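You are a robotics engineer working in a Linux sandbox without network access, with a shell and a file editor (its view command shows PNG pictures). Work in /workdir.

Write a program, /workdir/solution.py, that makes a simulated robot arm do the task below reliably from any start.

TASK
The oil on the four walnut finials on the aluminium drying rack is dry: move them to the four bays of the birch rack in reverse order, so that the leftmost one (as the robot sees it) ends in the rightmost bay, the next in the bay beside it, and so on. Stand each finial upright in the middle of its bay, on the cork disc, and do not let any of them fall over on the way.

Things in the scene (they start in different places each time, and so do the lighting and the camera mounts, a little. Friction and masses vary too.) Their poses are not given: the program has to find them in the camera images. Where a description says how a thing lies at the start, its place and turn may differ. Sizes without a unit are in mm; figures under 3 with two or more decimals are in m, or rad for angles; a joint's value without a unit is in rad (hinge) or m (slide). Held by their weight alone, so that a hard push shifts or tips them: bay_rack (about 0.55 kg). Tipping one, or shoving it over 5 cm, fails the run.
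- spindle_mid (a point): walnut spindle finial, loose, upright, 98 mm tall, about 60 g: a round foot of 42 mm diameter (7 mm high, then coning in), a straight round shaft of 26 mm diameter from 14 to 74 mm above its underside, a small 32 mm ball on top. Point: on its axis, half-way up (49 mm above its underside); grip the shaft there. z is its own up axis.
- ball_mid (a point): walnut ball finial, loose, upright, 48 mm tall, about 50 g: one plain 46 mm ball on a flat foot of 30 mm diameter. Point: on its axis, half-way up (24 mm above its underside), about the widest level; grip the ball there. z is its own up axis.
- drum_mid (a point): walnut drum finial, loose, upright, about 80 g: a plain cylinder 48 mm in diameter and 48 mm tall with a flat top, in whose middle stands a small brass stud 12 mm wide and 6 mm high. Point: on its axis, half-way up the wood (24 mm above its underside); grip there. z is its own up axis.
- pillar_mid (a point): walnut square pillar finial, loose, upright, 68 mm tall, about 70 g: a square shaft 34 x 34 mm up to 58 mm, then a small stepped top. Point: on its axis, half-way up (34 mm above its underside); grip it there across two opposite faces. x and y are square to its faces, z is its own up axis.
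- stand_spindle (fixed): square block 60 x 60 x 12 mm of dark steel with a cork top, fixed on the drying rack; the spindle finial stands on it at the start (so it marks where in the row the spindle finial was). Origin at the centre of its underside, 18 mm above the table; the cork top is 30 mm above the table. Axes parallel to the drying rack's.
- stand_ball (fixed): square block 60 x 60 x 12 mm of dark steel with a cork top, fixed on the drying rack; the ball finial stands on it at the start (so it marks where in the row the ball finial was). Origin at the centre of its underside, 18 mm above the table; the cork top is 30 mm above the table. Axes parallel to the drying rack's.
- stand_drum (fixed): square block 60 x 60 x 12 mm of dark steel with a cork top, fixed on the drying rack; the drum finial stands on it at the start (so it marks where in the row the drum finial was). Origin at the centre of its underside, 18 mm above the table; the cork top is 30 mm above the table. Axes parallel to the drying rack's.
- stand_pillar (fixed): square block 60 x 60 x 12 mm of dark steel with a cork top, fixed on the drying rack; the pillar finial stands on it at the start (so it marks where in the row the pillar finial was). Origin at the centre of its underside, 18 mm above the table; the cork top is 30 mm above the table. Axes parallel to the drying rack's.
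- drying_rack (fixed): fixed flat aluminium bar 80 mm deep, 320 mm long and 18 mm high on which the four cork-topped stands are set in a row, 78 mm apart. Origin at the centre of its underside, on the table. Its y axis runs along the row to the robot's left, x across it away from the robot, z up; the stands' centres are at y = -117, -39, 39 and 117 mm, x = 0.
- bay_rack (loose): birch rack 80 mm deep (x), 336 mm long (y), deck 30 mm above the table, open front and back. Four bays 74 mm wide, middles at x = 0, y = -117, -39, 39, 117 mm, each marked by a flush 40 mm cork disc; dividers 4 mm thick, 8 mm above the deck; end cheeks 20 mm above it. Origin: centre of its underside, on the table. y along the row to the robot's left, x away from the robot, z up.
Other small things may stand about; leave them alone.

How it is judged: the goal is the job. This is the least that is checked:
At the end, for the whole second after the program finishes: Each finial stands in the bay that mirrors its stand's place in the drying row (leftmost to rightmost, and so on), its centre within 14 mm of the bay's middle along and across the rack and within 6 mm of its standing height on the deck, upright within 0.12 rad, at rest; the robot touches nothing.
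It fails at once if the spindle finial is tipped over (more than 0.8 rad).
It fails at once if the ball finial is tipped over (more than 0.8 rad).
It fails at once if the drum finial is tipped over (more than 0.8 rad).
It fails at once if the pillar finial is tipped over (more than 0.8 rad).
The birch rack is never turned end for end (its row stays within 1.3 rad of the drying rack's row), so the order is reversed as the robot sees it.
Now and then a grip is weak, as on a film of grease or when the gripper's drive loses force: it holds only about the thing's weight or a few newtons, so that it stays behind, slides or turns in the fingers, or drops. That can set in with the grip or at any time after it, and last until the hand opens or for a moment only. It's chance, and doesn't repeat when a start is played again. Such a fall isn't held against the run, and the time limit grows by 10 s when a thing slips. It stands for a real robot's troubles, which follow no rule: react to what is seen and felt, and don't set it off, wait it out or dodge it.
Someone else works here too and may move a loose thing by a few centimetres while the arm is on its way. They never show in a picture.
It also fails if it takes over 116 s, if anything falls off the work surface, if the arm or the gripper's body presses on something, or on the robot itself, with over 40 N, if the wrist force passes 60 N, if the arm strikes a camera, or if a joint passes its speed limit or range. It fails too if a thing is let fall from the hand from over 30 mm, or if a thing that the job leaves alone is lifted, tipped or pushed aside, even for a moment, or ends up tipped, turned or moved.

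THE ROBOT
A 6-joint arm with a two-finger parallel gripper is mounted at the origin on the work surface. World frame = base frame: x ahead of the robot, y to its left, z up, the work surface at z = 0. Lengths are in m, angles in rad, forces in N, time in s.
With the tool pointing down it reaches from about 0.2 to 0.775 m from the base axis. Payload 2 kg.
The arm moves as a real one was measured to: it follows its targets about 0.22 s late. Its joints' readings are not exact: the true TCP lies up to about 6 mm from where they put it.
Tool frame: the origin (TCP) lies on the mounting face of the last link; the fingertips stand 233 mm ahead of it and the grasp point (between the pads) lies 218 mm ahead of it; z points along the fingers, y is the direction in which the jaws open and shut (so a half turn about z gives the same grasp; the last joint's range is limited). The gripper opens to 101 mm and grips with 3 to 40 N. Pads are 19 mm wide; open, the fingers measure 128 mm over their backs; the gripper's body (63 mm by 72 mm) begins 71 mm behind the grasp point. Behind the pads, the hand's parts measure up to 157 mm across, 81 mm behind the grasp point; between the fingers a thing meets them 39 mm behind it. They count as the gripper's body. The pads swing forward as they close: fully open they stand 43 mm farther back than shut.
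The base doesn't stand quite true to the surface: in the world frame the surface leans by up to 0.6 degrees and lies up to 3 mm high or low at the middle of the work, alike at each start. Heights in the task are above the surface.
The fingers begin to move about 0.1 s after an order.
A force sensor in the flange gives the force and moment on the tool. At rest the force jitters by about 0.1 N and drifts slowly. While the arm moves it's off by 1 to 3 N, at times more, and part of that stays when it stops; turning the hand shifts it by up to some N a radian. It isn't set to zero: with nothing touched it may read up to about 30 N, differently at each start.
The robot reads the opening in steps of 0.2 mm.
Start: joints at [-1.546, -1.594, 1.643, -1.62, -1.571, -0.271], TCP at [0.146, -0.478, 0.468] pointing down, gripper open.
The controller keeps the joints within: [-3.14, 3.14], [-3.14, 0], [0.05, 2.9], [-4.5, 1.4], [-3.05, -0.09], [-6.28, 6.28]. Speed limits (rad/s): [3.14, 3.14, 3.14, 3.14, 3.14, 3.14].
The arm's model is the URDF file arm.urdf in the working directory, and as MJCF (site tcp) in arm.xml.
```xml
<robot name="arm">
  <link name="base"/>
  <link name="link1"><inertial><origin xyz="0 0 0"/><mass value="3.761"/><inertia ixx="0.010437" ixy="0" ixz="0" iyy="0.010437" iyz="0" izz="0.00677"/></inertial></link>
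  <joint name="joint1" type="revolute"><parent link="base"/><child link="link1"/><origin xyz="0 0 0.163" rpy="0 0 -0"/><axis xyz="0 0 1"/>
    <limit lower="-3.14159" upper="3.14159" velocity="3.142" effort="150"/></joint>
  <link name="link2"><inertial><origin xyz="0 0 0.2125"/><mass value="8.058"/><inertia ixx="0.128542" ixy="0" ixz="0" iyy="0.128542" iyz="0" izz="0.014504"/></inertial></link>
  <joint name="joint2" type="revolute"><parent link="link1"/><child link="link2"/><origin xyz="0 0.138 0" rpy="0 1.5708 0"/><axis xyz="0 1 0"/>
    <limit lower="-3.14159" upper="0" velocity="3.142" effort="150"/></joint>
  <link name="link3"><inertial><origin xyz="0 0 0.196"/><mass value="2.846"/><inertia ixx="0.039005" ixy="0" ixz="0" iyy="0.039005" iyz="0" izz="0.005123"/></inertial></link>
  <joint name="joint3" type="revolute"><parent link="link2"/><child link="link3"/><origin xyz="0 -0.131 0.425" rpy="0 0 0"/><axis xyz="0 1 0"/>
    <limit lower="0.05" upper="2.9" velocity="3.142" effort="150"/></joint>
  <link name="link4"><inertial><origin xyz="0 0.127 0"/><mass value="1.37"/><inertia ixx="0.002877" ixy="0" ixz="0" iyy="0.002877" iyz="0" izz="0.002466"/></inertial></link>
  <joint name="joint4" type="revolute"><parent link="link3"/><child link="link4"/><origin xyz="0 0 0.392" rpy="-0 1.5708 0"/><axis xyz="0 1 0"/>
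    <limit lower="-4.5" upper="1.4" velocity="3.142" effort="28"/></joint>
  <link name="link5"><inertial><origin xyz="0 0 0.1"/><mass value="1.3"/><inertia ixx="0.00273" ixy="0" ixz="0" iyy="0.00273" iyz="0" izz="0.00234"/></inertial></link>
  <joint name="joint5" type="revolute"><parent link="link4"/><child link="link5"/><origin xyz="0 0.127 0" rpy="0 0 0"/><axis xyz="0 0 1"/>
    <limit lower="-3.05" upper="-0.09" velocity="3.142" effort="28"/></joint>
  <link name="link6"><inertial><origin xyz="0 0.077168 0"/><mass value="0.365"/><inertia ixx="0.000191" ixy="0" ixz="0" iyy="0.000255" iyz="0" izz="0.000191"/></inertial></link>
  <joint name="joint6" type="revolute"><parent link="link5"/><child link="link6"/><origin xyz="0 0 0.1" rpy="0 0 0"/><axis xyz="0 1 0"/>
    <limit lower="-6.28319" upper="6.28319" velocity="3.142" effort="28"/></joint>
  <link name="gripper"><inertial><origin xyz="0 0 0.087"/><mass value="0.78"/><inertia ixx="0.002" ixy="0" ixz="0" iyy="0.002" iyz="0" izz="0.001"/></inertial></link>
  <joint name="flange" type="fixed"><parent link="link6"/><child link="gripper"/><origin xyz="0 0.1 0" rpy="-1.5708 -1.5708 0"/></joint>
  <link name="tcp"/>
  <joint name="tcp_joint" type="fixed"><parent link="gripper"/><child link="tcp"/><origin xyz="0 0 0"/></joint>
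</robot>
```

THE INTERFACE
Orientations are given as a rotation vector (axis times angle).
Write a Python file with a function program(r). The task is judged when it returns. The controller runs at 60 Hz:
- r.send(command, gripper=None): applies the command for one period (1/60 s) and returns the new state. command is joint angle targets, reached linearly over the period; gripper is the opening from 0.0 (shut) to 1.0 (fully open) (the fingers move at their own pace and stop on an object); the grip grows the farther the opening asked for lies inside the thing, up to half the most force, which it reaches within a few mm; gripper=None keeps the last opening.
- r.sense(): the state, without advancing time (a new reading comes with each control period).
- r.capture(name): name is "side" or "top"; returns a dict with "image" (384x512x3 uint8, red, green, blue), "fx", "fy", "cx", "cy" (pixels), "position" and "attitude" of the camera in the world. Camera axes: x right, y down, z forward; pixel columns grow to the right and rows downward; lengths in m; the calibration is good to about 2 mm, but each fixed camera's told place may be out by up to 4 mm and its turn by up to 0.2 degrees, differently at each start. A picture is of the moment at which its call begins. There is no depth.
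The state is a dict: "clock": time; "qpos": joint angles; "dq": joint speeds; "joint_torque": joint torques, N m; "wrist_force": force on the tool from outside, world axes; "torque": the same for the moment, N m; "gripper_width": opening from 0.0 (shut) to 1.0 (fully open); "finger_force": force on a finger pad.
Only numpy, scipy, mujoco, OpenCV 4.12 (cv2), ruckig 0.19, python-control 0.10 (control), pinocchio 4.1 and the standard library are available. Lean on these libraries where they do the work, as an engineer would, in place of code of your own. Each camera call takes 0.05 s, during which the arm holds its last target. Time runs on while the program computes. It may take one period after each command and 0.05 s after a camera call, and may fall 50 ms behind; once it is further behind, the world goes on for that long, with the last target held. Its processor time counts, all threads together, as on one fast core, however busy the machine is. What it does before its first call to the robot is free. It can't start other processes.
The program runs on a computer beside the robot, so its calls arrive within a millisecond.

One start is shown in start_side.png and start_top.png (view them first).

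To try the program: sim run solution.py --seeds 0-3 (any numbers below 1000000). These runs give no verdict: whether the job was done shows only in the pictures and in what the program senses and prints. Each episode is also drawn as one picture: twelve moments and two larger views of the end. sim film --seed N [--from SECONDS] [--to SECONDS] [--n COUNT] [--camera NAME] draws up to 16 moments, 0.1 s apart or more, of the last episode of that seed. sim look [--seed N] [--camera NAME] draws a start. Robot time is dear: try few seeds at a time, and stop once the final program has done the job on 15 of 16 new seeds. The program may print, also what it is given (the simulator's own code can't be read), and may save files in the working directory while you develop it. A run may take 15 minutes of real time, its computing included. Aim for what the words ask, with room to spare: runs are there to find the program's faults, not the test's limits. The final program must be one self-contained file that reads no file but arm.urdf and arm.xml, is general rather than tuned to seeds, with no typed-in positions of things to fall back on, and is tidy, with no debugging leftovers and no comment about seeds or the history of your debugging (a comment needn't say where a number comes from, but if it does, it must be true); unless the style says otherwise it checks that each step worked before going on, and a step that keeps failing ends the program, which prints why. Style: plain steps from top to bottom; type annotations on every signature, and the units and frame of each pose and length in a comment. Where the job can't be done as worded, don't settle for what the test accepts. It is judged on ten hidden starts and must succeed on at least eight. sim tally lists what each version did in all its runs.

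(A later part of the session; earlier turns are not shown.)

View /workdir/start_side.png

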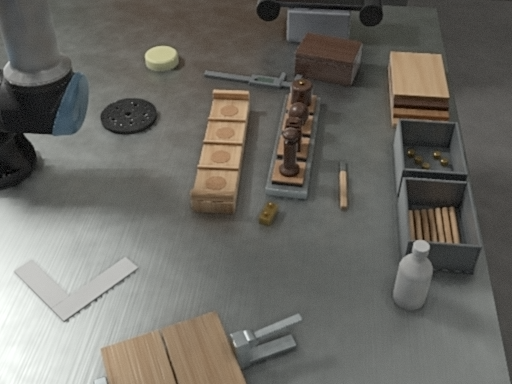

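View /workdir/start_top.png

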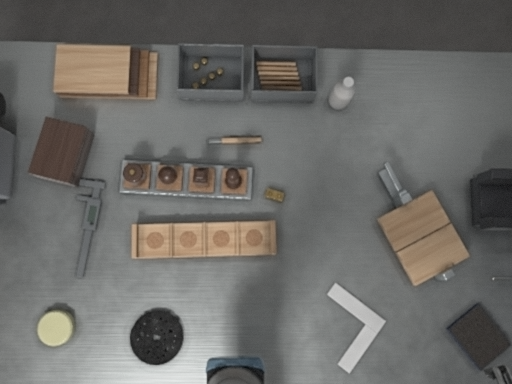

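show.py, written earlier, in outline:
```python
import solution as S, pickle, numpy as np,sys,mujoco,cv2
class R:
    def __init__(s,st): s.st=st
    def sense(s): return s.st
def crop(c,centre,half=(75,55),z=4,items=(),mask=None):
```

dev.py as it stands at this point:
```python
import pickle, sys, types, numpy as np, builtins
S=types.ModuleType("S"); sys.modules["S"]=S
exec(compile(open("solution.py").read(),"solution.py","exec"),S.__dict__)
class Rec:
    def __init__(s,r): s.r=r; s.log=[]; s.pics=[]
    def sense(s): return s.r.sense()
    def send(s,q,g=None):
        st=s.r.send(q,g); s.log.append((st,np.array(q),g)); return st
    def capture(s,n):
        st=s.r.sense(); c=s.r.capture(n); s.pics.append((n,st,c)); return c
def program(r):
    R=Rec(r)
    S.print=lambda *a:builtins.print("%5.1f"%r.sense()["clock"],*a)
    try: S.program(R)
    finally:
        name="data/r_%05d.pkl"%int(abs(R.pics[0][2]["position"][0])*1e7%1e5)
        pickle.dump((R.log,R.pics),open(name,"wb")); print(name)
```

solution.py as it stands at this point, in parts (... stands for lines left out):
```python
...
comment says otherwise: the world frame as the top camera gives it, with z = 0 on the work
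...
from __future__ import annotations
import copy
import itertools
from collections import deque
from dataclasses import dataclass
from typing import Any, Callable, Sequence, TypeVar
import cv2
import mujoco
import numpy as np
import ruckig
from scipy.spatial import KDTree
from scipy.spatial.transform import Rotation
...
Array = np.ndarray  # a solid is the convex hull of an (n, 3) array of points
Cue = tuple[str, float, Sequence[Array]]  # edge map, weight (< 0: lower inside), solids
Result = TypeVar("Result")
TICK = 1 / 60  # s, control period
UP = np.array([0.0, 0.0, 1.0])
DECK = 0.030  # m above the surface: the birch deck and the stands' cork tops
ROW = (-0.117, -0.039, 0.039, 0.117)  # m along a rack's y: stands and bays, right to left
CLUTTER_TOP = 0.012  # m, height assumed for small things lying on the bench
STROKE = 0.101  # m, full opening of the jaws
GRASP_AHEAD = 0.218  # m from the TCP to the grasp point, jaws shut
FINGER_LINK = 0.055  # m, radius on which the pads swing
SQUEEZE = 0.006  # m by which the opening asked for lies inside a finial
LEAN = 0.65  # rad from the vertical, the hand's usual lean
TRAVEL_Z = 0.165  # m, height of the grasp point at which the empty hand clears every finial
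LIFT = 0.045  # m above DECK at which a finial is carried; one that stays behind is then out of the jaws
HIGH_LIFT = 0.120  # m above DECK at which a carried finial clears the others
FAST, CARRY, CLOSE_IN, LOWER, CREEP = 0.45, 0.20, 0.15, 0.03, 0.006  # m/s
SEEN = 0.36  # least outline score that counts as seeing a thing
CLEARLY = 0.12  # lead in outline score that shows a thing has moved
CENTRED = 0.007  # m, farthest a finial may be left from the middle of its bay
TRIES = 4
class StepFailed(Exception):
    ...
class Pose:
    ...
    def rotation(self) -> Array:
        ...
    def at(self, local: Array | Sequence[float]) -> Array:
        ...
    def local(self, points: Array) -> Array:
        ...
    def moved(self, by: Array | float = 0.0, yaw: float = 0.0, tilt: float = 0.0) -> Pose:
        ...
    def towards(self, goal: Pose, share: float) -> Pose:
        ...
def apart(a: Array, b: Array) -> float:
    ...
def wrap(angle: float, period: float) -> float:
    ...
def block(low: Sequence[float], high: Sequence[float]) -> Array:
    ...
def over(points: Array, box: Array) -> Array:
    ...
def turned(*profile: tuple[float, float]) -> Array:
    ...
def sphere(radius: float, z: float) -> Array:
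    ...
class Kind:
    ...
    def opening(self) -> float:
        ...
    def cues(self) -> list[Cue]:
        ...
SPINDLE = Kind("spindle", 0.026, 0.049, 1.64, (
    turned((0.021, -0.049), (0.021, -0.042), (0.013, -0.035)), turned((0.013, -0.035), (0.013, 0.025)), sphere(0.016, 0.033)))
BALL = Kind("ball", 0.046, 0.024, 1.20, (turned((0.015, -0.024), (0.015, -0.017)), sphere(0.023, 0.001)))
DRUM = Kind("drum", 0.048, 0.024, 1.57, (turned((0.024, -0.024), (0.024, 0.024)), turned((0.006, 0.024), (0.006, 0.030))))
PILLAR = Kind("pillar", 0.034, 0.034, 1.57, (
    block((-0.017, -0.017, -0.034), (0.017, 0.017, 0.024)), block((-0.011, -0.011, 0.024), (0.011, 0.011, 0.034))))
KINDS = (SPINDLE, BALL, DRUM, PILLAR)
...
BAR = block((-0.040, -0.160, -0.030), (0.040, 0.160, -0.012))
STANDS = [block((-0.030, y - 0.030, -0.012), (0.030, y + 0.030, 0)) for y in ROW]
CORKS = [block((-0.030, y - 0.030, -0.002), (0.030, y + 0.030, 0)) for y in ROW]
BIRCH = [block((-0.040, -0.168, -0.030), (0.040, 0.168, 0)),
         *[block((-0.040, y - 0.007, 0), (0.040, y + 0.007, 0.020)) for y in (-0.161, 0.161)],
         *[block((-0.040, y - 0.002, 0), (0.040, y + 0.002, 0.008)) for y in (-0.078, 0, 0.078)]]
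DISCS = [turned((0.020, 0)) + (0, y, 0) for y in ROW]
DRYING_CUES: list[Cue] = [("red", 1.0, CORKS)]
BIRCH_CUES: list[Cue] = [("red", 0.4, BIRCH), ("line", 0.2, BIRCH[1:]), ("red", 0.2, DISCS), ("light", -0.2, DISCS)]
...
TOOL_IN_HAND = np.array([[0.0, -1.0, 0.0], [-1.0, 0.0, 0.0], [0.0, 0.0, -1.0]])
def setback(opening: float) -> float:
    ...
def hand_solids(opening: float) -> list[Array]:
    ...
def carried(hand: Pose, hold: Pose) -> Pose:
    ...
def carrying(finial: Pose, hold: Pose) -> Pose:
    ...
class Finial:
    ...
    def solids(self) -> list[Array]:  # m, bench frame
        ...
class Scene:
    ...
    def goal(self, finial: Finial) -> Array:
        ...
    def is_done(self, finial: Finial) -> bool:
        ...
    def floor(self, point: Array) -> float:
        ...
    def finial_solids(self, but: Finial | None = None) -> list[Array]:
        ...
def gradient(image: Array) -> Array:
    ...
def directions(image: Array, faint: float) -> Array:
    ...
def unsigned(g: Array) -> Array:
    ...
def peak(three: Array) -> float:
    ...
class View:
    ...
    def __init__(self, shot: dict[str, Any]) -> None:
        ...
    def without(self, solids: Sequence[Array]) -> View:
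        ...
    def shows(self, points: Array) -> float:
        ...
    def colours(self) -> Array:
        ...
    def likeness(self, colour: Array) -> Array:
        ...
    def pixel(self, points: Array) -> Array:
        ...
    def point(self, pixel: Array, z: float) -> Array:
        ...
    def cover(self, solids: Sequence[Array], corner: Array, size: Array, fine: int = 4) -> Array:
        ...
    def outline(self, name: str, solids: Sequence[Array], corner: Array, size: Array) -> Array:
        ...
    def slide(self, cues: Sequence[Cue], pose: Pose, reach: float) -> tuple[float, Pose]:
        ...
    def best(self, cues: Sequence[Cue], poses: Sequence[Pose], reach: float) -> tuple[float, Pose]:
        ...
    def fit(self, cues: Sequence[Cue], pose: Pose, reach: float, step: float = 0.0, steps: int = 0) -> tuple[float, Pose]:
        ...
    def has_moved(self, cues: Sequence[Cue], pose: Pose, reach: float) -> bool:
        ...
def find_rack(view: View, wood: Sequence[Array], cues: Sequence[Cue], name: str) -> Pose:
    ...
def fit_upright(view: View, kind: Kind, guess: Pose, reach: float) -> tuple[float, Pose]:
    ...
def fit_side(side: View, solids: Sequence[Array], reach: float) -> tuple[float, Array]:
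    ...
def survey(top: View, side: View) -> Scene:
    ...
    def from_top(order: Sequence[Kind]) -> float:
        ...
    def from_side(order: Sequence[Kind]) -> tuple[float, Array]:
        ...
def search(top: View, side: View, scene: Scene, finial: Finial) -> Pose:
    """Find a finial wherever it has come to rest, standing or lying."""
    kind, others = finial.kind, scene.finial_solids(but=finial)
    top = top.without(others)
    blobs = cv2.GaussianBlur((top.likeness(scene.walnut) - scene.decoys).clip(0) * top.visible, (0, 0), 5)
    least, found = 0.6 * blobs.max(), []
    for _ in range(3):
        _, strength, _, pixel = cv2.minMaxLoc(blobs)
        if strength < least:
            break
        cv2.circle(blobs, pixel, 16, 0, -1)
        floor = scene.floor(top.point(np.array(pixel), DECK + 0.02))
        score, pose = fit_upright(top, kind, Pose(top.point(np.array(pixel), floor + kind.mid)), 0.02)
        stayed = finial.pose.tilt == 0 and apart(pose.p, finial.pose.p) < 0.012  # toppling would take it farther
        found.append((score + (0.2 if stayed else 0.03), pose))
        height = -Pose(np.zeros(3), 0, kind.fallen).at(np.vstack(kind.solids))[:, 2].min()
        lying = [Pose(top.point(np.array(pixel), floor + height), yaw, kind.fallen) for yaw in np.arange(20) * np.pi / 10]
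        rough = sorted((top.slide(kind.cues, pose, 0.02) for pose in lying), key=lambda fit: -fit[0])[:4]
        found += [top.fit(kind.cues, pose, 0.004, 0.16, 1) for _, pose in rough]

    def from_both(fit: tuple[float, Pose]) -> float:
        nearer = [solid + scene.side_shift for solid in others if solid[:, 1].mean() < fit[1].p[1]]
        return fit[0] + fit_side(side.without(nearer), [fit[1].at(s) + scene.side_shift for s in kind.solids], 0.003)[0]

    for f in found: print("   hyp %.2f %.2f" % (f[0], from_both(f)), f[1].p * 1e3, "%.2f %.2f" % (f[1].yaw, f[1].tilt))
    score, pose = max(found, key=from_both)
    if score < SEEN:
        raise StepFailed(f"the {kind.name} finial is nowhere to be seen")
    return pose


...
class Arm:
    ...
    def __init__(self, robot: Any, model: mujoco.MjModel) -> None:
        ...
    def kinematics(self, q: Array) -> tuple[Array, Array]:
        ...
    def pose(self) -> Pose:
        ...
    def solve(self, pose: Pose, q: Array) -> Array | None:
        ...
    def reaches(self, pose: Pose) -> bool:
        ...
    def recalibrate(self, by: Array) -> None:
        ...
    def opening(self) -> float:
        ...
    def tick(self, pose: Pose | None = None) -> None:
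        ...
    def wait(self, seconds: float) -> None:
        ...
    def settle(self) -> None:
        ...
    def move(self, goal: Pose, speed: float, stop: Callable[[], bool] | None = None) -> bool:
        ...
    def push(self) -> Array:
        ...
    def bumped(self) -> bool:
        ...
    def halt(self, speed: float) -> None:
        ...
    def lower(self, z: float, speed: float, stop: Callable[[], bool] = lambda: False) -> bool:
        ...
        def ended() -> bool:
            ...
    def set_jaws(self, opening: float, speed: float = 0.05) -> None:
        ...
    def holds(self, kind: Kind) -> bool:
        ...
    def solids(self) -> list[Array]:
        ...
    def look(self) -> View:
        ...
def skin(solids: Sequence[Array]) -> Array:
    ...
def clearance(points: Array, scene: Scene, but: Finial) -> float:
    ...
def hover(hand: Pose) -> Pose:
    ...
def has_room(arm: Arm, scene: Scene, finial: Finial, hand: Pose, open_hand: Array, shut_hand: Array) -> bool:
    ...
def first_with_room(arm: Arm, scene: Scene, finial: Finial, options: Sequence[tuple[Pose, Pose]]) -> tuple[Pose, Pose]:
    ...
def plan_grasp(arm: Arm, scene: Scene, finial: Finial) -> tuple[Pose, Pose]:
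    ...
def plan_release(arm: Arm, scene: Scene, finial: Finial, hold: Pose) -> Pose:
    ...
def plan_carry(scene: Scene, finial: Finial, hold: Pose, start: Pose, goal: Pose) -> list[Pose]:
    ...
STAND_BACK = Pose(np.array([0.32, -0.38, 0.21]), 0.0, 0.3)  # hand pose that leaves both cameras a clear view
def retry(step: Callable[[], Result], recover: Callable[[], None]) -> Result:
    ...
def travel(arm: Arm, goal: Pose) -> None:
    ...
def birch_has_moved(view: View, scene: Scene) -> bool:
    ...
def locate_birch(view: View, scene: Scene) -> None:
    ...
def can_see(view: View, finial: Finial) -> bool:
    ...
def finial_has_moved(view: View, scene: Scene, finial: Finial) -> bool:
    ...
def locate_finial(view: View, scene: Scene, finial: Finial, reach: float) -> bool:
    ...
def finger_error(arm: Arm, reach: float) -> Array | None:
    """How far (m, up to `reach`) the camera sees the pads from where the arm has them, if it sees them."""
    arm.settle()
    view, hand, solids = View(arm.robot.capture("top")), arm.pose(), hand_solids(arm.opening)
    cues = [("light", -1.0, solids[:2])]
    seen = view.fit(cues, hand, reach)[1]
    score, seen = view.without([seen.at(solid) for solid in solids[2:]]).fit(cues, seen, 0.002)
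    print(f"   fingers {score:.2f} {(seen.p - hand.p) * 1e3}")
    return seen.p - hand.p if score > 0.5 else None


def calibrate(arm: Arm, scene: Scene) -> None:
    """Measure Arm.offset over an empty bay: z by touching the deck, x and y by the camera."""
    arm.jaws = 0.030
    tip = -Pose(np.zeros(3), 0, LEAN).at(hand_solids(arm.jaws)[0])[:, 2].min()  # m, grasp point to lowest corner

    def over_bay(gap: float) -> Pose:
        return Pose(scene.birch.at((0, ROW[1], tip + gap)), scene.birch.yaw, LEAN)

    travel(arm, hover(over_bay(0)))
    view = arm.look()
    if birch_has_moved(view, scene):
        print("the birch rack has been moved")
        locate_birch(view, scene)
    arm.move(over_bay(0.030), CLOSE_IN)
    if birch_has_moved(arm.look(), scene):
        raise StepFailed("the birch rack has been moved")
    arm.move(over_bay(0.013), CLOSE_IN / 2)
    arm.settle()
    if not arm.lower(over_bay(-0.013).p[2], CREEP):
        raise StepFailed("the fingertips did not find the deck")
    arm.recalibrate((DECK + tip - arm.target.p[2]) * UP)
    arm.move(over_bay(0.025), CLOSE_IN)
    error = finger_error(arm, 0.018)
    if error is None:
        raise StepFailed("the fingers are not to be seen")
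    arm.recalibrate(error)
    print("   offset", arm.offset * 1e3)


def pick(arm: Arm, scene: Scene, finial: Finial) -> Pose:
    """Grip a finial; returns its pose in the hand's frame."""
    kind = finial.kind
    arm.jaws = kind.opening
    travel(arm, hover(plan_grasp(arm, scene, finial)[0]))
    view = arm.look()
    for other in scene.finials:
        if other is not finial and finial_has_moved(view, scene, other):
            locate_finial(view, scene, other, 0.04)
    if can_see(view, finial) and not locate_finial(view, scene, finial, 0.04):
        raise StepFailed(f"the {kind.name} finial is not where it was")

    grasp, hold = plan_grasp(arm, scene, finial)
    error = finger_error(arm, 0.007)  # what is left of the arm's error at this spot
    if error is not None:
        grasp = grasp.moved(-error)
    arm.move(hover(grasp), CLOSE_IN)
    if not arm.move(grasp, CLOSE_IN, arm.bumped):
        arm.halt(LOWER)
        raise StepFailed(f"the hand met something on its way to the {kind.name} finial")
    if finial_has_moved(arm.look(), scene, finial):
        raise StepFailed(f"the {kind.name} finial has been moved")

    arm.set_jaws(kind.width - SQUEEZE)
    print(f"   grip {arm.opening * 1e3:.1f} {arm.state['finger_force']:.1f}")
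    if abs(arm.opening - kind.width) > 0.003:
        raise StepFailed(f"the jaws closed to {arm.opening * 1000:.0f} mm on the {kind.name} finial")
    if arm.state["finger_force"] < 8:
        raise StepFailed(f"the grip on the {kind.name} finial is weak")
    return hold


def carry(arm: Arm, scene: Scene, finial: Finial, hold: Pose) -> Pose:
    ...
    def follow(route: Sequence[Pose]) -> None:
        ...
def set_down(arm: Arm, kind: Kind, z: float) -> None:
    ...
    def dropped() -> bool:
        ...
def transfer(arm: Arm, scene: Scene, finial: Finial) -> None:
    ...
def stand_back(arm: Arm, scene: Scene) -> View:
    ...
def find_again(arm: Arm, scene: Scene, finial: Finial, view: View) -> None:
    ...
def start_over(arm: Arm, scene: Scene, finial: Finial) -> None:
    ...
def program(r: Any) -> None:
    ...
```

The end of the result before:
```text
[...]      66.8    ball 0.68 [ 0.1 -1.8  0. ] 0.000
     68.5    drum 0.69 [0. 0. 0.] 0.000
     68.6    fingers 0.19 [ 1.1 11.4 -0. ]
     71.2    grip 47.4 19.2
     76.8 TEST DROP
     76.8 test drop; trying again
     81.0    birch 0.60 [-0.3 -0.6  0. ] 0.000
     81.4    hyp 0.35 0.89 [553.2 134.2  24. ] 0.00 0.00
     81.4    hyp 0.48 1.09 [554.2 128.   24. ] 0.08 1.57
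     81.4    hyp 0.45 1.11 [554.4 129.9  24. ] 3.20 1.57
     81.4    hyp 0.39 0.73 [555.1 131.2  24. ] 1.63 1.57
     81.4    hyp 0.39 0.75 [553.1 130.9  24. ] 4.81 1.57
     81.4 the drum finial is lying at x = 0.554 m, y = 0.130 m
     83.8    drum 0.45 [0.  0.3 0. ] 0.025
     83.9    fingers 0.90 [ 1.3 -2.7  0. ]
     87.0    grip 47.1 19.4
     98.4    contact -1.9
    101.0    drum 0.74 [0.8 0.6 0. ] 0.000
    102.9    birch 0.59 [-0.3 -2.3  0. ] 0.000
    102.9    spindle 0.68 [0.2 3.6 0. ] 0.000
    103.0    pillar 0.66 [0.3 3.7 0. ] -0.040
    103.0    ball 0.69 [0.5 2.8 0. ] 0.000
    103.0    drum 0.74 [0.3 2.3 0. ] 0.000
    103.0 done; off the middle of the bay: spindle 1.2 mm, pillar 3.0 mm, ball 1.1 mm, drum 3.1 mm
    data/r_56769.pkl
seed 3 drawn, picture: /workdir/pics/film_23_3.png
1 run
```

```bash
cd /workdir; cp data/r_56769.pkl data/r_d2.pkl; cat > t9.py <<'E'
from show import *
log,pics=pickle.load(open("data/r_d2.pkl","rb")); ims=[]
for cam,st,c in pics:
    t=st["clock"]
    for (a,b,p) in ((51,52,[.55,.208,.024]),(80,81.3,[.554,.13,.024]),(102,104,[.41,-.055,.05])):
        if a<t<b: ims.append(crop(c,np.array(p),(30,24) if a<100 else (60,48),10 if a<100 else 5))
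grid(ims,3)
E
python3 t9.py
```

View /workdir/m.png

View /workdir/pics/film_23_3.png

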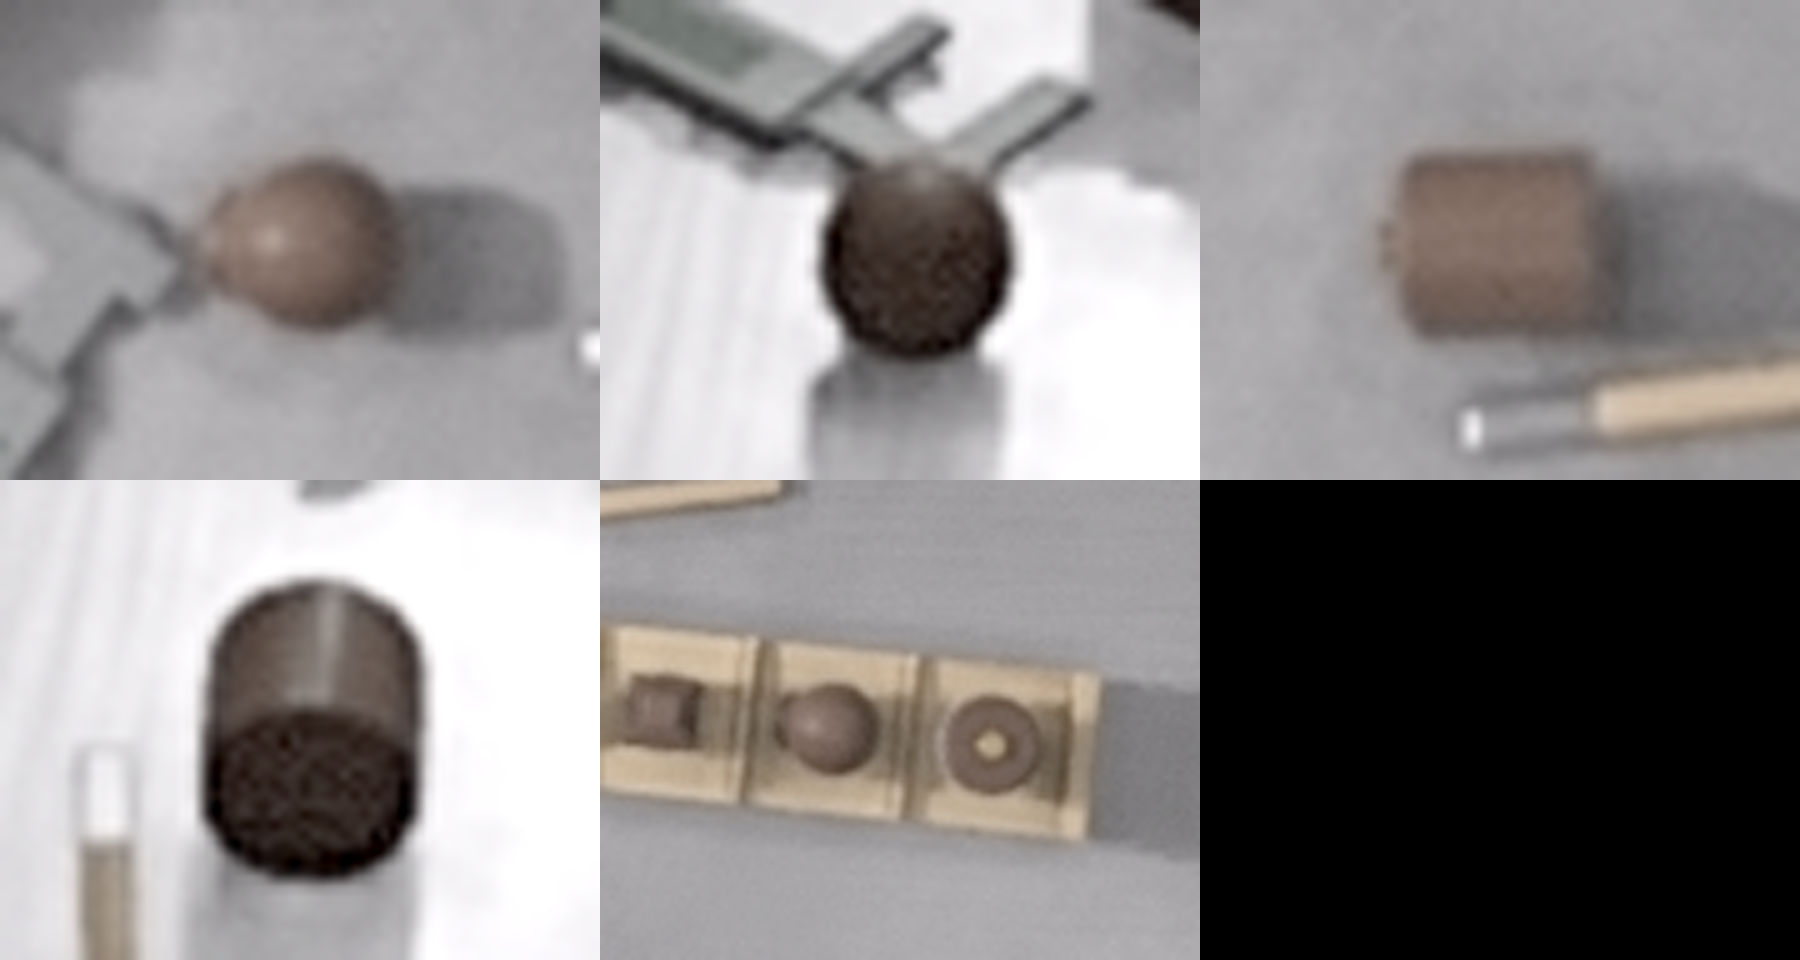

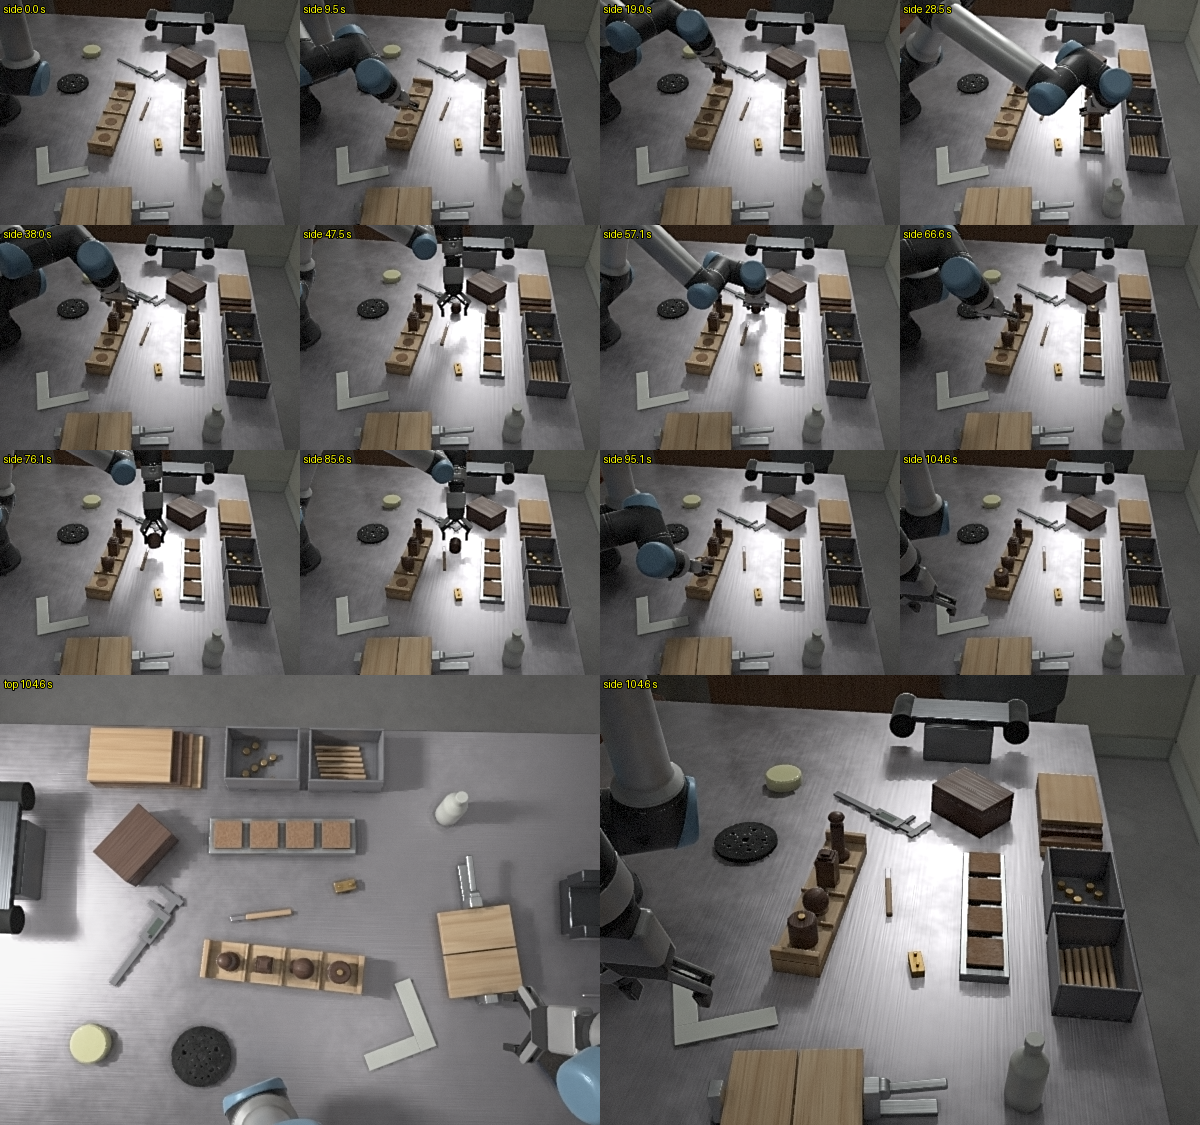

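```bash
cd /workdir; cat > t10.py <<'E'
from show import *
np.set_printoptions(precision=2,suppress=True,linewidth=160)
ims=[]
def test(name,v,sc,p):
    k=S.BALL; s,up=v.fit(k.cues,S.Pose(p),.015); L=v.likeness(sc.walnut)
    own=np.median(v.colours()[v.without([up.at(.7*k.solids[1])]).visible==0],axis=0)
    size=np.array([41,41]); c=v.pixel(up.p).astype(int)-20; w=lambda a:a[c[1]:c[1]+41,c[0]:c[0]+41]
    base=v.cover([up.at(k.solids[1]*1.06)],c,size); r=[]
    for yaw in np.arange(24)*np.pi/12:
        m=(v.cover([S.Pose(up.p,yaw,1.2).at(k.solids[0])],c,size)*(1-base)); r.append(((m*w(L)).sum()/max(m.sum(),3),m.sum()))
    r=np.array(r); print(name,"max %.2f med %.2f yaw %.2f area %.0f"%(r[:,0].max(),np.median(r[:,0]),r[:,0].argmax()*np.pi/12,r[r[:,0].argmax(),1]))
    ims.append(cv2.resize((w(L)*255).astype(np.uint8),None,fx=6,fy=6,interpolation=cv2.INTER_NEAREST))
log,pics=pickle.load(open("data/r_d2.pkl","rb")); sc=S.survey(S.View(pics[0][2]),S.View(pics[1][2]))
test("lying bench",S.View([c for cam,st,c in pics if 51<st["clock"]<52][0]),sc,np.array([.55,.208,.024]))
test("lying deck",S.View(pics[-1][2]),sc,np.array([.408,-.016,.054]))
for n,t in (("27036",63.5),("24042",66.2),("56769x",0)):
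    if t==0: continue
    log,pics=pickle.load(open(f"data/r_{n}.pkl","rb")); sc=S.survey(S.View(pics[0][2]),S.View(pics[1][2])); f=[f for f in sc.finials if f.kind is S.BALL][0]
    test("up deck",S.View(pics[-1][2]),sc,sc.goal(f)+([.0165,-.009,0] if n=="24042" else 0))
for i in range(14):
    G=pickle.load(open(f"data/g_{i}.pkl","rb")); v=S.View(G["top"]); sc=S.survey(v,S.View(G["side"])); f=[f for f in sc.finials if f.kind is S.BALL][0]
    test("up stand",v,sc,f.pose.p)
grid(ims,6)
E
python3 t10.py
```

View /workdir/m.png

```text
lying bench max 0.31 med 0.13 yaw 0.00 area 19
lying deck max 0.31 med 0.09 yaw 0.00 area 22
up deck max 0.17 med 0.07 yaw 1.83 area 21
up deck max 0.21 med 0.11 yaw 3.14 area 21
up stand max 0.66 med 0.24 yaw 1.83 area 20
up stand max 0.54 med 0.37 yaw 3.40 area 22
up stand max 0.69 med 0.52 yaw 0.26 area 21
up stand max 0.42 med 0.10 yaw 2.09 area 20
up stand max 0.66 med 0.19 yaw 2.88 area 21
up stand max 0.56 med 0.40 yaw 0.00 area 21
up stand max 0.41 med 0.19 yaw 5.76 area 22
up stand max 0.62 med 0.53 yaw 3.93 area 22
up stand max 0.29 med 0.10 yaw 0.26 area 22
up stand max 0.27 med 0.04 yaw 2.62 area 18
up stand max 0.44 med 0.28 yaw 3.14 area 21
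up stand max 0.57 med 0.30 yaw 2.62 area 20
up stand max 0.86 med 0.31 yaw 2.09 area 20
up stand max 0.63 med 0.53 yaw 0.26 area 21
```

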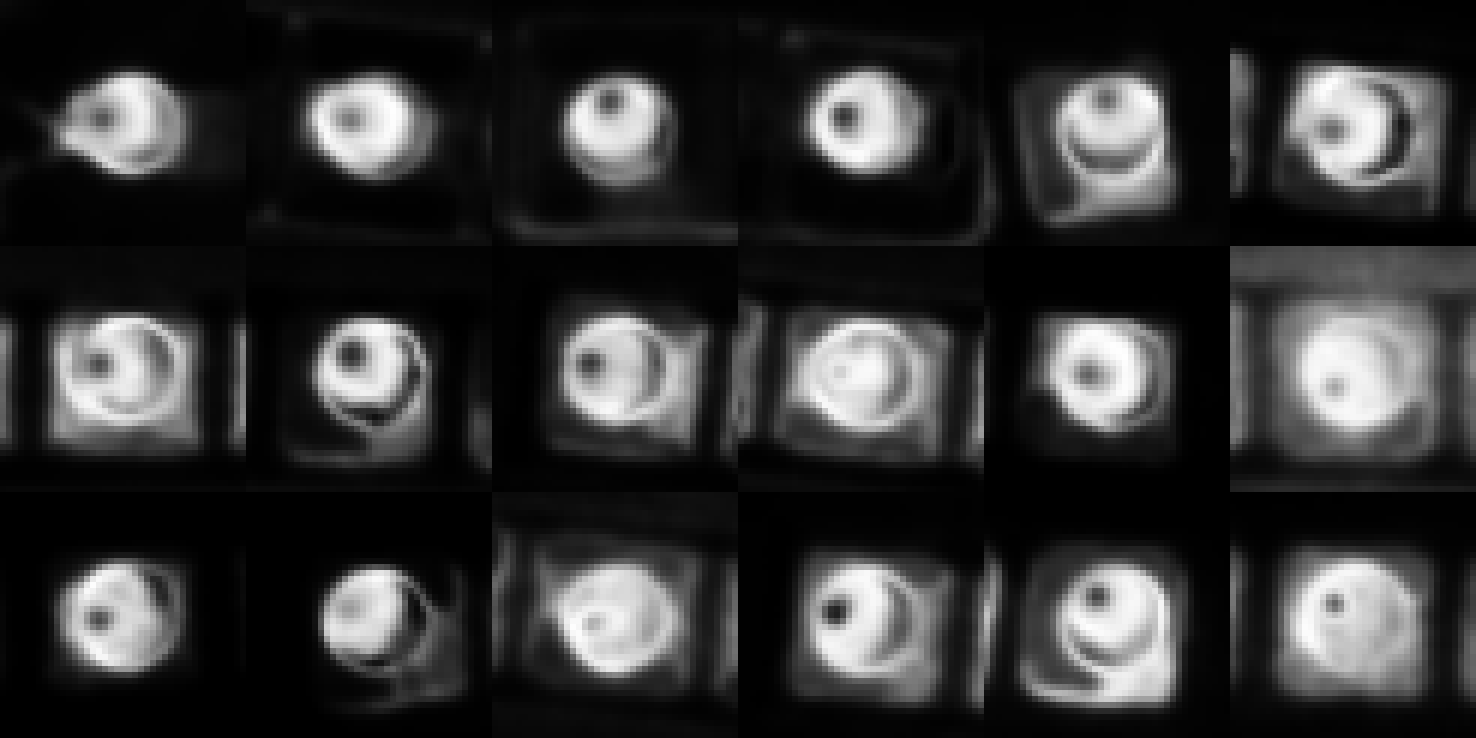

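```bash
cd /workdir; cat > t11.py <<'E'
from show import *
np.set_printoptions(precision=2,suppress=True,linewidth=160)
ims=[]; k=S.BALL
def ev(v,P):
    size=np.array([45,45]); c=v.pixel(P.p).astype(int)-22; w=lambda a:a[c[1]:c[1]+45,c[0]:c[0]+45]
    sph=S.Pose(P.p).at(S.sphere(.023,0)); foot=S.Pose(P.p,P.yaw,P.tilt).at(k.solids[0]-[0,0,.001])
    d=S.gradient(v.cover([sph,foot],c,size))-S.gradient(v.cover([sph],c,size))
    return -(d*w(v.edges["light"])).sum()
def test(name,T,D,sc,p):
    v=S.View(T); cue=[(n,w,[S.sphere(.023,0)]) for n,w,_ in k.cues]
    s,up=v.fit(cue,S.Pose(p),.015); H=[(0,0)]+[(y,1.2) for y in np.arange(24)*np.pi/12]
    a=np.array([ev(v,S.Pose(up.p,*h)) for h in H]); b=a*0
    if D is not None:
        sv=S.View(D); s2,q=sv.fit([("light",-.4,cue[0][2]),("line",.6,cue[0][2])],up.moved(sc.side_shift),.003); b=np.array([ev(sv,S.Pose(q.p,*h)) for h in H])
    j=1+np.argmax((a+b)[1:]); print(name,"top up %.1f best %.1f | side up %.1f at best %.1f yaw %.2f | sum diff %.1f"%(a[0],a[j],b[0],b[j],H[j][0],(a+b)[j]-(a+b)[0]))
    if len(ims)<12:
        ims.append(crop(T,up.p,(15,15),10,[S.Pose(up.p,*H[j]).at(s) for s in k.solids]))
        if D is not None: ims.append(crop(D,q.p,(15,15),10,[q.at(s) for s in k.solids]))
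log,pics=pickle.load(open("data/r_d2.pkl","rb")); sc=S.survey(S.View(pics[0][2]),S.View(pics[1][2]))
test("lying bench",*[c for cam,st,c in pics if 51<st["clock"]<52],sc,np.array([.55,.208,.024]))
test("lying deck",*[c for cam,st,c in pics if 80<st["clock"]<81.3],sc,np.array([.408,-.016,.054]))
for n,t in (("27036",63.5),("24042",66.2)):
    log,pics=pickle.load(open(f"data/r_{n}.pkl","rb")); sc=S.survey(S.View(pics[0][2]),S.View(pics[1][2])); f=[f for f in sc.finials if f.kind is S.BALL][0]
    test("up deck",pics[-1][2],None,sc,sc.goal(f)+([.0165,-.009,0] if n=="24042" else 0))
for i in range(14):
    G=pickle.load(open(f"data/g_{i}.pkl","rb")); v=S.View(G["top"]); sc=S.survey(v,S.View(G["side"])); f=[f for f in sc.finials if f.kind is S.BALL][0]
    test("up stand",G["top"],G["side"],sc,f.pose.p)
grid(ims,6)
E
python3 t11.py
```

View /workdir/m.png

```text
lying bench top up -0.0 best 1.6 | side up 0.8 at best -0.0 yaw 0.00 | sum diff 0.8
lying deck top up -0.0 best 14.2 | side up -1.5 at best -0.6 yaw 0.00 | sum diff 15.1
up deck top up -0.0 best -3.5 | side up -0.0 at best -0.0 yaw 1.83 | sum diff -3.5
up deck top up -0.0 best 1.2 | side up -0.0 at best 0.0 yaw 6.02 | sum diff 1.2
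up stand top up -0.0 best -6.7 | side up -3.0 at best 4.1 yaw 2.62 | sum diff 0.4
up stand top up -0.0 best 16.9 | side up -1.3 at best -2.3 yaw 6.02 | sum diff 15.9
up stand top up -0.0 best 17.3 | side up -9.8 at best -0.0 yaw 0.26 | sum diff 27.1
up stand top up -0.0 best -6.1 | side up 1.3 at best 1.0 yaw 3.14 | sum diff -6.4
up stand top up -0.0 best -8.4 | side up 3.9 at best 1.9 yaw 3.40 | sum diff -10.3
up stand top up -0.0 best 1.9 | side up -2.0 at best 0.0 yaw 0.26 | sum diff 3.9
up stand top up -0.0 best 13.6 | side up -9.6 at best -2.0 yaw 6.02 | sum diff 21.2
up stand top up -0.0 best -3.4 | side up -7.7 at best 8.4 yaw 1.31 | sum diff 12.7
up stand top up -0.0 best -7.2 | side up -1.2 at best 21.2 yaw 1.57 | sum diff 15.2
up stand top up -0.0 best -6.1 | side up 13.1 at best 13.8 yaw 2.88 | sum diff -5.4
up stand top up -0.0 best -4.7 | side up 3.1 at best 2.4 yaw 2.88 | sum diff -5.4
up stand top up -0.0 best 2.4 | side up -0.8 at best -0.0 yaw 0.00 | sum diff 3.2
up stand top up -0.0 best -6.5 | side up -7.5 at best 0.3 yaw 0.26 | sum diff 1.3
up stand top up -0.0 best 4.0 | side up -3.2 at best 0.6 yaw 0.26 | sum diff 7.9
```

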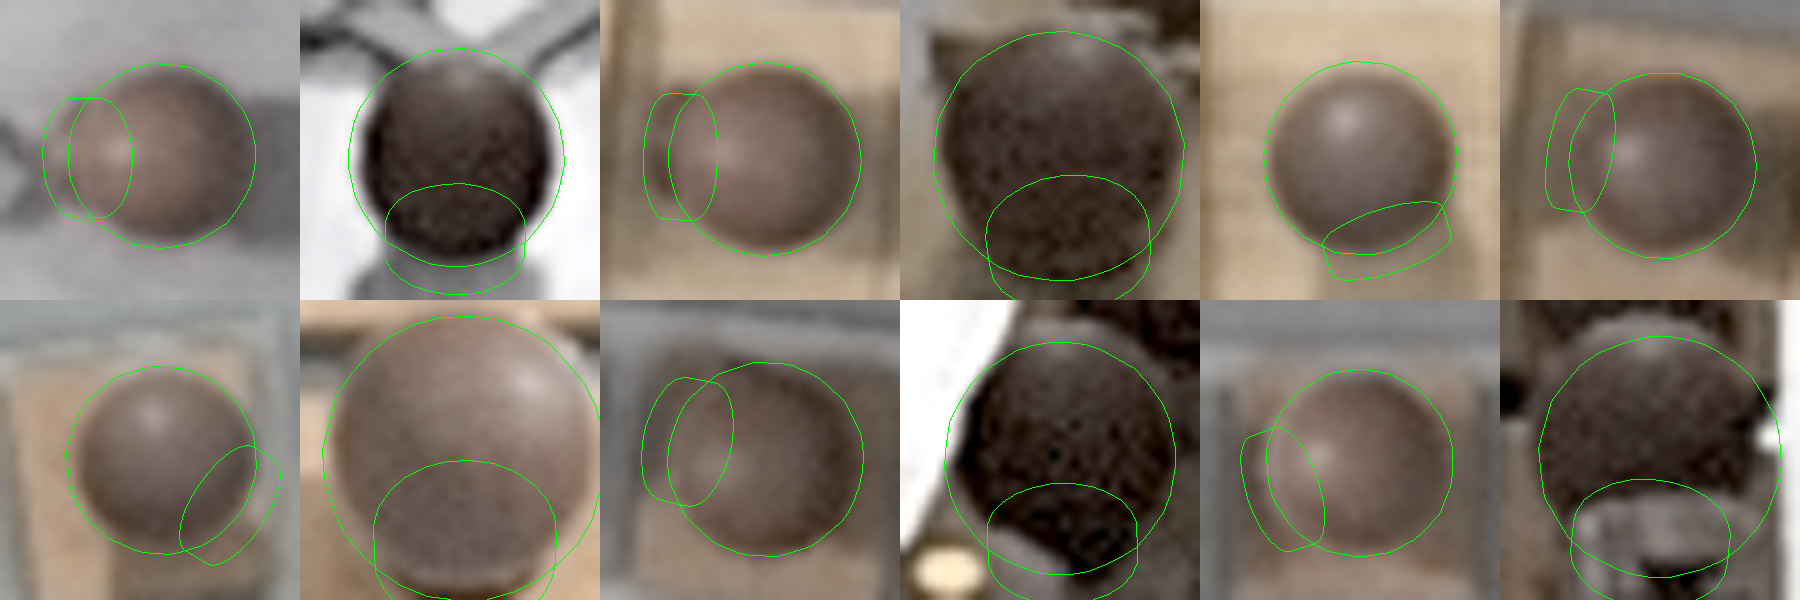

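```bash
cd /workdir; python3 - <<'E'
exec(open("ed.py").read())
rep("(0.2 if stayed else 0.03)","(0.2 if stayed else 0.0)")
rep("if score > 0.5 else None","if score > 0.42 else None")
rep('''    view = arm.look()
    locate_birch(view, scene)
    return view
''','''    view = arm.look()
    if birch_has_moved(view, scene):
        locate_birch(view, scene)
    return view
''')
save()
s=open("dev.py").read()
s=s.replace('pickle.dump((R.log,R.pics),open(name,"wb")); print(name)','''pickle.dump((R.log,R.pics),open(name,"wb")); print(name); R.sense(); pickle.dump(r.capture("side"),open(name+".side","wb"))''')
open("dev.py","w").write(s)
E
sim run dev.py --seeds 20-25 > o1.txt; grep -v "fingers\|drawn" o1.txt | cut -c1-190; grep fingers o1.txt | cut -c20-50 | paste - - - - -
```

```text
seed 20: ran (67.25 s, 3.3 s of it while the program computed)
  peaks (forces smoothed over 0.04 s; joint_speed as a share of its limit): {'wrist_N': 9.44, 'joint_speed': 0.36}; upsets: ['bay_rack was moved 26 mm at 3.9 s']
  printed:
      2.6 right to left on the drying rack: drum, spindle, ball, pillar
      2.6    [591.5 -41.2  30. ] [450.7  14.9  30. ]
      4.8 the birch rack has been moved
      5.2    birch 0.61 [-21.9  15.7   0. ] -0.008
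     10.3    offset [-3.5  0.2 -4.9]
     12.9    drum 0.62 [-0.3 -0.2  0. ] 0.000
     15.8    grip 47.8 18.7
     22.6    contact 1.5
     25.2    drum 0.63 [-1.2 -0.4  0. ] 0.000
     26.8    spindle 0.55 [-0.1  0.1  0. ] 0.000
     29.8    grip 25.3 17.5
     36.0    contact 0.9
     38.6    spindle 0.64 [-1.3 -2.8 -0. ] 0.000
     40.0    ball 0.57 [-0.   0.6  0. ] 0.000
     42.9    grip 44.6 18.0
     48.2    contact 0.7
     50.8    ball 0.72 [ 0.2 -2.1  0. ] 0.000
     52.2    pillar 0.52 [-0.1  0.2  0. ] 0.020
     55.2    grip 33.7 19.0
     61.5    contact 0.1
     64.1    pillar 0.52 [ 1.1 -5.5  0. ] 0.000
     65.7    drum 0.63 [0.1 0.  0. ] 0.000
     65.7    spindle 0.65 [ 0.3 -0.2  0. ] 0.000
     65.7    ball 0.79 [-0.3 -0.1  0. ] 0.000
     65.8    pillar 0.55 [-1.4 -0.4  0. ] -0.100
     65.8 done; off the middle of the bay: drum 1.1 mm, spindle 3.2 mm, ball 2.2 mm, pillar 5.9 mm
    data/r_40185.pkl
seed 21: ran (66.7 s, 2.73 s of it while the program computed)
  peaks (forces smoothed over 0.04 s; joint_speed as a share of its limit): {'wrist_N': 5.86, 'joint_speed': 0.31}
  printed:
      2.5 right to left on the drying rack: spindle, drum, ball, pillar
      2.5    [561.  -76.6  30. ] [692.1 -23.1  30. ]
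     10.1    offset [ 1.3  6.3 -4.2]
     12.6    spindle 0.68 [0.1 0.1 0. ] 0.000
     15.4    grip 25.1 17.4
     22.4    contact 0.2
     24.9    spindle 0.58 [-0.8 -1.  -0. ] 0.000
     26.5    drum 0.73 [-0.1 -0.2  0. ] 0.000
     29.3    grip 47.4 18.4
     35.5    contact 0.2
     38.0    drum 0.74 [-1.4 -0.6 -0. ] 0.000
     39.3    ball 0.62 [-0.4 -0.6  0. ] 0.000
     42.1    grip 44.6 17.8
     47.4    contact 0.0
     50.0    ball 0.73 [-1.3 -1.   0. ] 0.000
     51.4    pillar 0.53 [0.1 0.3 0. ] -0.040
     54.4    grip 33.7 18.5
     60.7    contact -0.1
     63.2    pillar 0.53 [-1.7 -0.6  0. ] -0.020
     65.1    spindle 0.61 [-0.2 -0.3  0. ] 0.000
     65.1    drum 0.75 [0. 0. 0.] 0.000
     65.1    ball 0.74 [-0.1 -0.   0. ] 0.000
     65.2    pillar 0.55 [ 0.1 -0.2  0. ] 0.020
     65.2 done; off the middle of the bay: spindle 1.7 mm, drum 1.5 mm, ball 1.7 mm, pillar 1.8 mm
    data/r_34635.pkl
seed 22: ran (67.39 s, 3.09 s of it while the program computed)
  peaks (forces smoothed over 0.04 s; joint_speed as a share of its limit): {'wrist_N': 10.28, 'joint_speed': 0.31}
  printed:
      2.7 right to left on the drying rack: pillar, ball, spindle, drum
      2.7    [596.3  18.   30. ] [ 432.3 -111.2   30. ]
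      9.7    offset [-3.4  1.6 -4.7]
     12.2    pillar 0.48 [-0.4 -0.3  0. ] -0.020
     15.2    grip 33.7 18.8
     20.8    contact 0.5
     23.4    pillar 0.68 [-0.8  0.2  0. ] 0.020
     24.7    ball 0.72 [-0.1  0.3  0. ] 0.000
     27.6    grip 44.5 18.1
     33.1    contact 0.7
     35.6    ball 0.77 [-0.8 -1.3  0. ] 0.000
     37.1    spindle 0.69 [-0.1 -0.1  0. ] 0.000
     40.0    grip 25.3 17.3
     46.5    contact 0.4
     49.1    spindle 0.79 [-0.8  0.  -0. ] 0.000
     50.8    drum 0.65 [ 0.2 -0.1  0. ] 0.000
     53.7    grip 47.3 12.1
     61.8    contact -4.0
     64.3    drum 0.71 [-0.2  0.5  0. ] 0.000
     65.8    pillar 0.67 [-0.1  0.3  0. ] -0.020
     65.8    ball 0.80 [ 0.  -0.1  0. ] 0.000
     65.8    spindle 0.78 [-0.1  0.1  0. ] 0.000
     65.8    drum 0.72 [-0.1  0.2  0. ] 0.000
     65.8 done; off the middle of the bay: pillar 1.0 mm, ball 1.6 mm, spindle 1.0 mm, drum 0.7 mm
    data/r_73118.pkl
seed 23: ran (69.68 s, 3.68 s of it while the program computed)
  peaks (forces smoothed over 0.04 s; joint_speed as a share of its limit): {'wrist_N': 5.5, 'joint_speed': 0.34}; upsets: ['bay_rack was moved 27 mm at 4.7 s']
  printed:
      2.9 right to left on the drying rack: pillar, drum, spindle, ball
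      2.9    [515.5 135.4  30. ] [676.3 146.4  30. ]
      5.6 the birch rack has been moved
      6.0    birch 0.58 [21.1 16.7  0. ] -0.008
     11.2    offset [-2.6 -1.7 -4.6]
     13.9    pillar 0.42 [ 0.1 -1.2  0. ] 0.060
     17.0    grip 34.1 17.4
     23.9    contact 0.3
     26.5    pillar 0.46 [-2.7 -1.3  0. ] -0.080
     28.0    drum 0.66 [-0.1 -0.1  0. ] 0.000
     30.8    grip 47.8 13.4
     37.2    contact -0.5
     39.8    drum 0.63 [-1.  -0.6  0. ] 0.000
     41.2    spindle 0.66 [0.5 0.4 0. ] 0.000
     44.0    grip 25.3 17.3
     49.7    contact -0.6
     52.3    spindle 0.59 [-0.2 -0.3 -0. ] 0.000
     53.8    ball 0.69 [0.4 0.4 0. ] 0.000
     56.5    grip 44.5 18.4
     63.3    contact -1.0
     65.9    ball 0.66 [-0.7 -0.2  0. ] 0.000
     68.1    pillar 0.50 [ 0.7 -2.2  0. ] 0.060
     68.1    drum 0.65 [0.4 0.5 0. ] 0.000
     68.1    spindle 0.63 [-0.5 -0.1  0. ] 0.000
     68.1    ball 0.66 [0.1 0.1 0. ] 0.000
     68.1 done; off the middle of the bay: pillar 4.0 mm, drum 0.7 mm, spindle 0.8 mm, ball 0.6 mm
    data/r_47998.pkl
seed 24: ran (76.48 s, 2.39 s of it while the program computed)
  peaks (forces smoothed over 0.04 s; joint_speed as a share of its limit): {'wrist_N': 4.74, 'joint_speed': 0.34}; upsets: ['bay_rack was moved 35 mm at 2.8 s']
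  printed:
      1.1 right to left on the drying rack: ball, pillar, spindle, drum
      1.1    [545.8 -24.3  30. ] [694.9  24.8  30. ]
      3.6 the birch rack has been moved
      4.0    birch 0.59 [-31.8 -14.5   0. ] 0.000
      9.2    offset [-7.5  7.2 -4.2]
     11.6    ball 0.67 [0.  0.1 0. ] 0.000
     14.5    grip 44.5 18.3
     21.4    contact 0.5
     23.9    ball 0.69 [-0.3 -1.4  0. ] 0.000
     25.5    pillar 0.45 [-0.1 -0.3  0. ] 0.020
     28.4    grip 33.7 19.0
     34.4    contact 0.2
     37.0    pillar 0.60 [-0.8 -1.4  0. ] 0.060
     38.2    spindle 0.57 [-0.2 -0.1  0. ] 0.000
     41.1    grip 25.1 17.6
     46.5    contact -0.2
     49.1    spindle 0.70 [ 0.6  2.2 -0. ] 0.000
     50.5    drum 0.78 [ 0.  -0.1  0. ] 0.000
     53.3    grip 48.3 3.5
     53.3 the grip on the drum finial is weak; trying again
     58.8    hyp 1.01 1.63 [540.4  94.9  54. ] 0.00 0.00
     58.8    hyp 0.44 1.05 [540.9  97.6  54. ] 3.10 1.57
     58.8    hyp 0.41 0.72 [539.8  92.6  54. ] 5.97 1.57
     58.8    hyp 0.43 0.70 [538.4  96.7  54. ] 4.57 1.57
     58.8    hyp 0.43 0.70 [538.4  96.7  54. ] 4.58 1.57
     58.9 the drum finial is standing at x = 0.540 m, y = 0.095 m
     60.9    drum 0.80 [0. 0. 0.] 0.000
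     63.8    grip 47.3 18.8
     70.5    contact -0.5
     73.0    drum 0.78 [-0.2  1.   0. ] 0.000
     74.9    ball 0.72 [-0.2 -0.7  0. ] 0.000
     75.0    pillar 0.60 [-0.2  0.   0. ] -0.040
     75.0    spindle 0.70 [-0.1 -0.1  0. ] 0.000
     75.0    drum 0.78 [-0.   0.1  0. ] 0.000
     75.0 done; off the middle of the bay: ball 2.1 mm, pillar 1.6 mm, spindle 2.1 mm, drum 1.1 mm
    data/r_45622.pkl
seed 25: ran (67.21 s, 2.31 s of it while the program computed)
  peaks (forces smoothed over 0.04 s; joint_speed as a share of its limit): {'wrist_N': 6.49, 'joint_speed': 0.41}
  printed:
      2.0 right to left on the drying rack: drum, ball, spindle, pillar
      2.0    [ 449.3 -153.3   30. ] [615.6 -99.5  30. ]
      9.4    offset [-6.5  3.6 -4.1]
     12.0    drum 0.65 [-0.5 -0.3  0. ] 0.000
     15.0    grip 47.4 18.7
     22.0    contact -0.1
     24.6    drum 0.71 [-1.3 -1.9  0. ] 0.000
     26.1    ball 0.70 [-0.3 -0.1  0. ] 0.000
     29.0    grip 44.5 17.7
     35.3    contact -0.2
     37.9    ball 0.81 [-0.7 -0.7  0. ] 0.000
     39.3    spindle 0.62 [-0.1 -0.1  0. ] 0.000
     42.2    grip 25.3 17.3
     47.8    contact -0.5
     50.4    spindle 0.70 [ 0.3 -0.6 -0. ] 0.000
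     51.9    pillar 0.63 [0.1 0.  0. ] 0.000
     54.7    grip 33.7 18.5
     61.4    contact -0.5
     63.9    pillar 0.67 [-1.   0.3  0. ] -0.020
     65.6    drum 0.71 [ 0.  -0.1  0. ] 0.000
     65.6    ball 0.81 [0. 0. 0.] 0.000
     65.6    spindle 0.70 [-0.1 -0.   0. ] 0.000
     65.8    pillar 0.69 [ 0.1 -0.1 -0. ] 0.000
     65.8 done; off the middle of the bay: drum 2.3 mm, ball 1.0 mm, spindle 0.6 mm, pillar 0.9 mm
    data/r_98780.pkl
6 run
s 0.82 [-3.5  0.2  0. ]	s 0.76 [ 3.1 -1.8  0. ]	s 0.70 [ 2.9 -2.6  0. ]	s 0.62 [ 1.4 -1.7 -0. ]	s 0.70 [ 0.2 -1.3 -0. ]
s 0.85 [1.3 6.3 0. ]	s 0.83 [ 0.1 -0.5  0. ]	s 0.80 [ 0.3 -0.7 -0. ]	s 0.80 [-0.1 -1.  -0. ]	s 0.69 [-0.4 -0.6 -0. ]
s 0.83 [-3.4  1.6  0. ]	s 0.82 [ 1.5 -2.   0. ]	s 0.80 [ 0.8 -2.2 -0. ]	s 0.72 [ 1.1 -1.6  0. ]	s 0.56 [ 1.2 -2.2  0. ]
s 0.82 [-2.6 -1.7  0. ]	s 0.67 [ 0.1  0.9 -0. ]	s 0.79 [-0.6  0.4  0. ]	s 0.78 [-0.1  0.3  0. ]	s 0.87 [-0.3  0.1 -0. ]
s 0.83 [-7.5  7.2  0. ]	s 0.80 [2.5 0.  0. ]	s 0.73 [2.3 0.  0. ]	s 0.69 [ 0.8  2.2 -0. ]	s 0.74 [ 1.  -0.8 -0. ]
s 0.69 [ 1.6 -0.4 -0. ]	s 0.85 [-6.5  3.6  0. ]	s 0.78 [3.1 0.3 0. ]	s 0.76 [2.3 0.1 0. ]	s 0.71 [ 1.2 -0.5  0. ]
s 0.73 [ 1.1 -1.6 -0. ]
```

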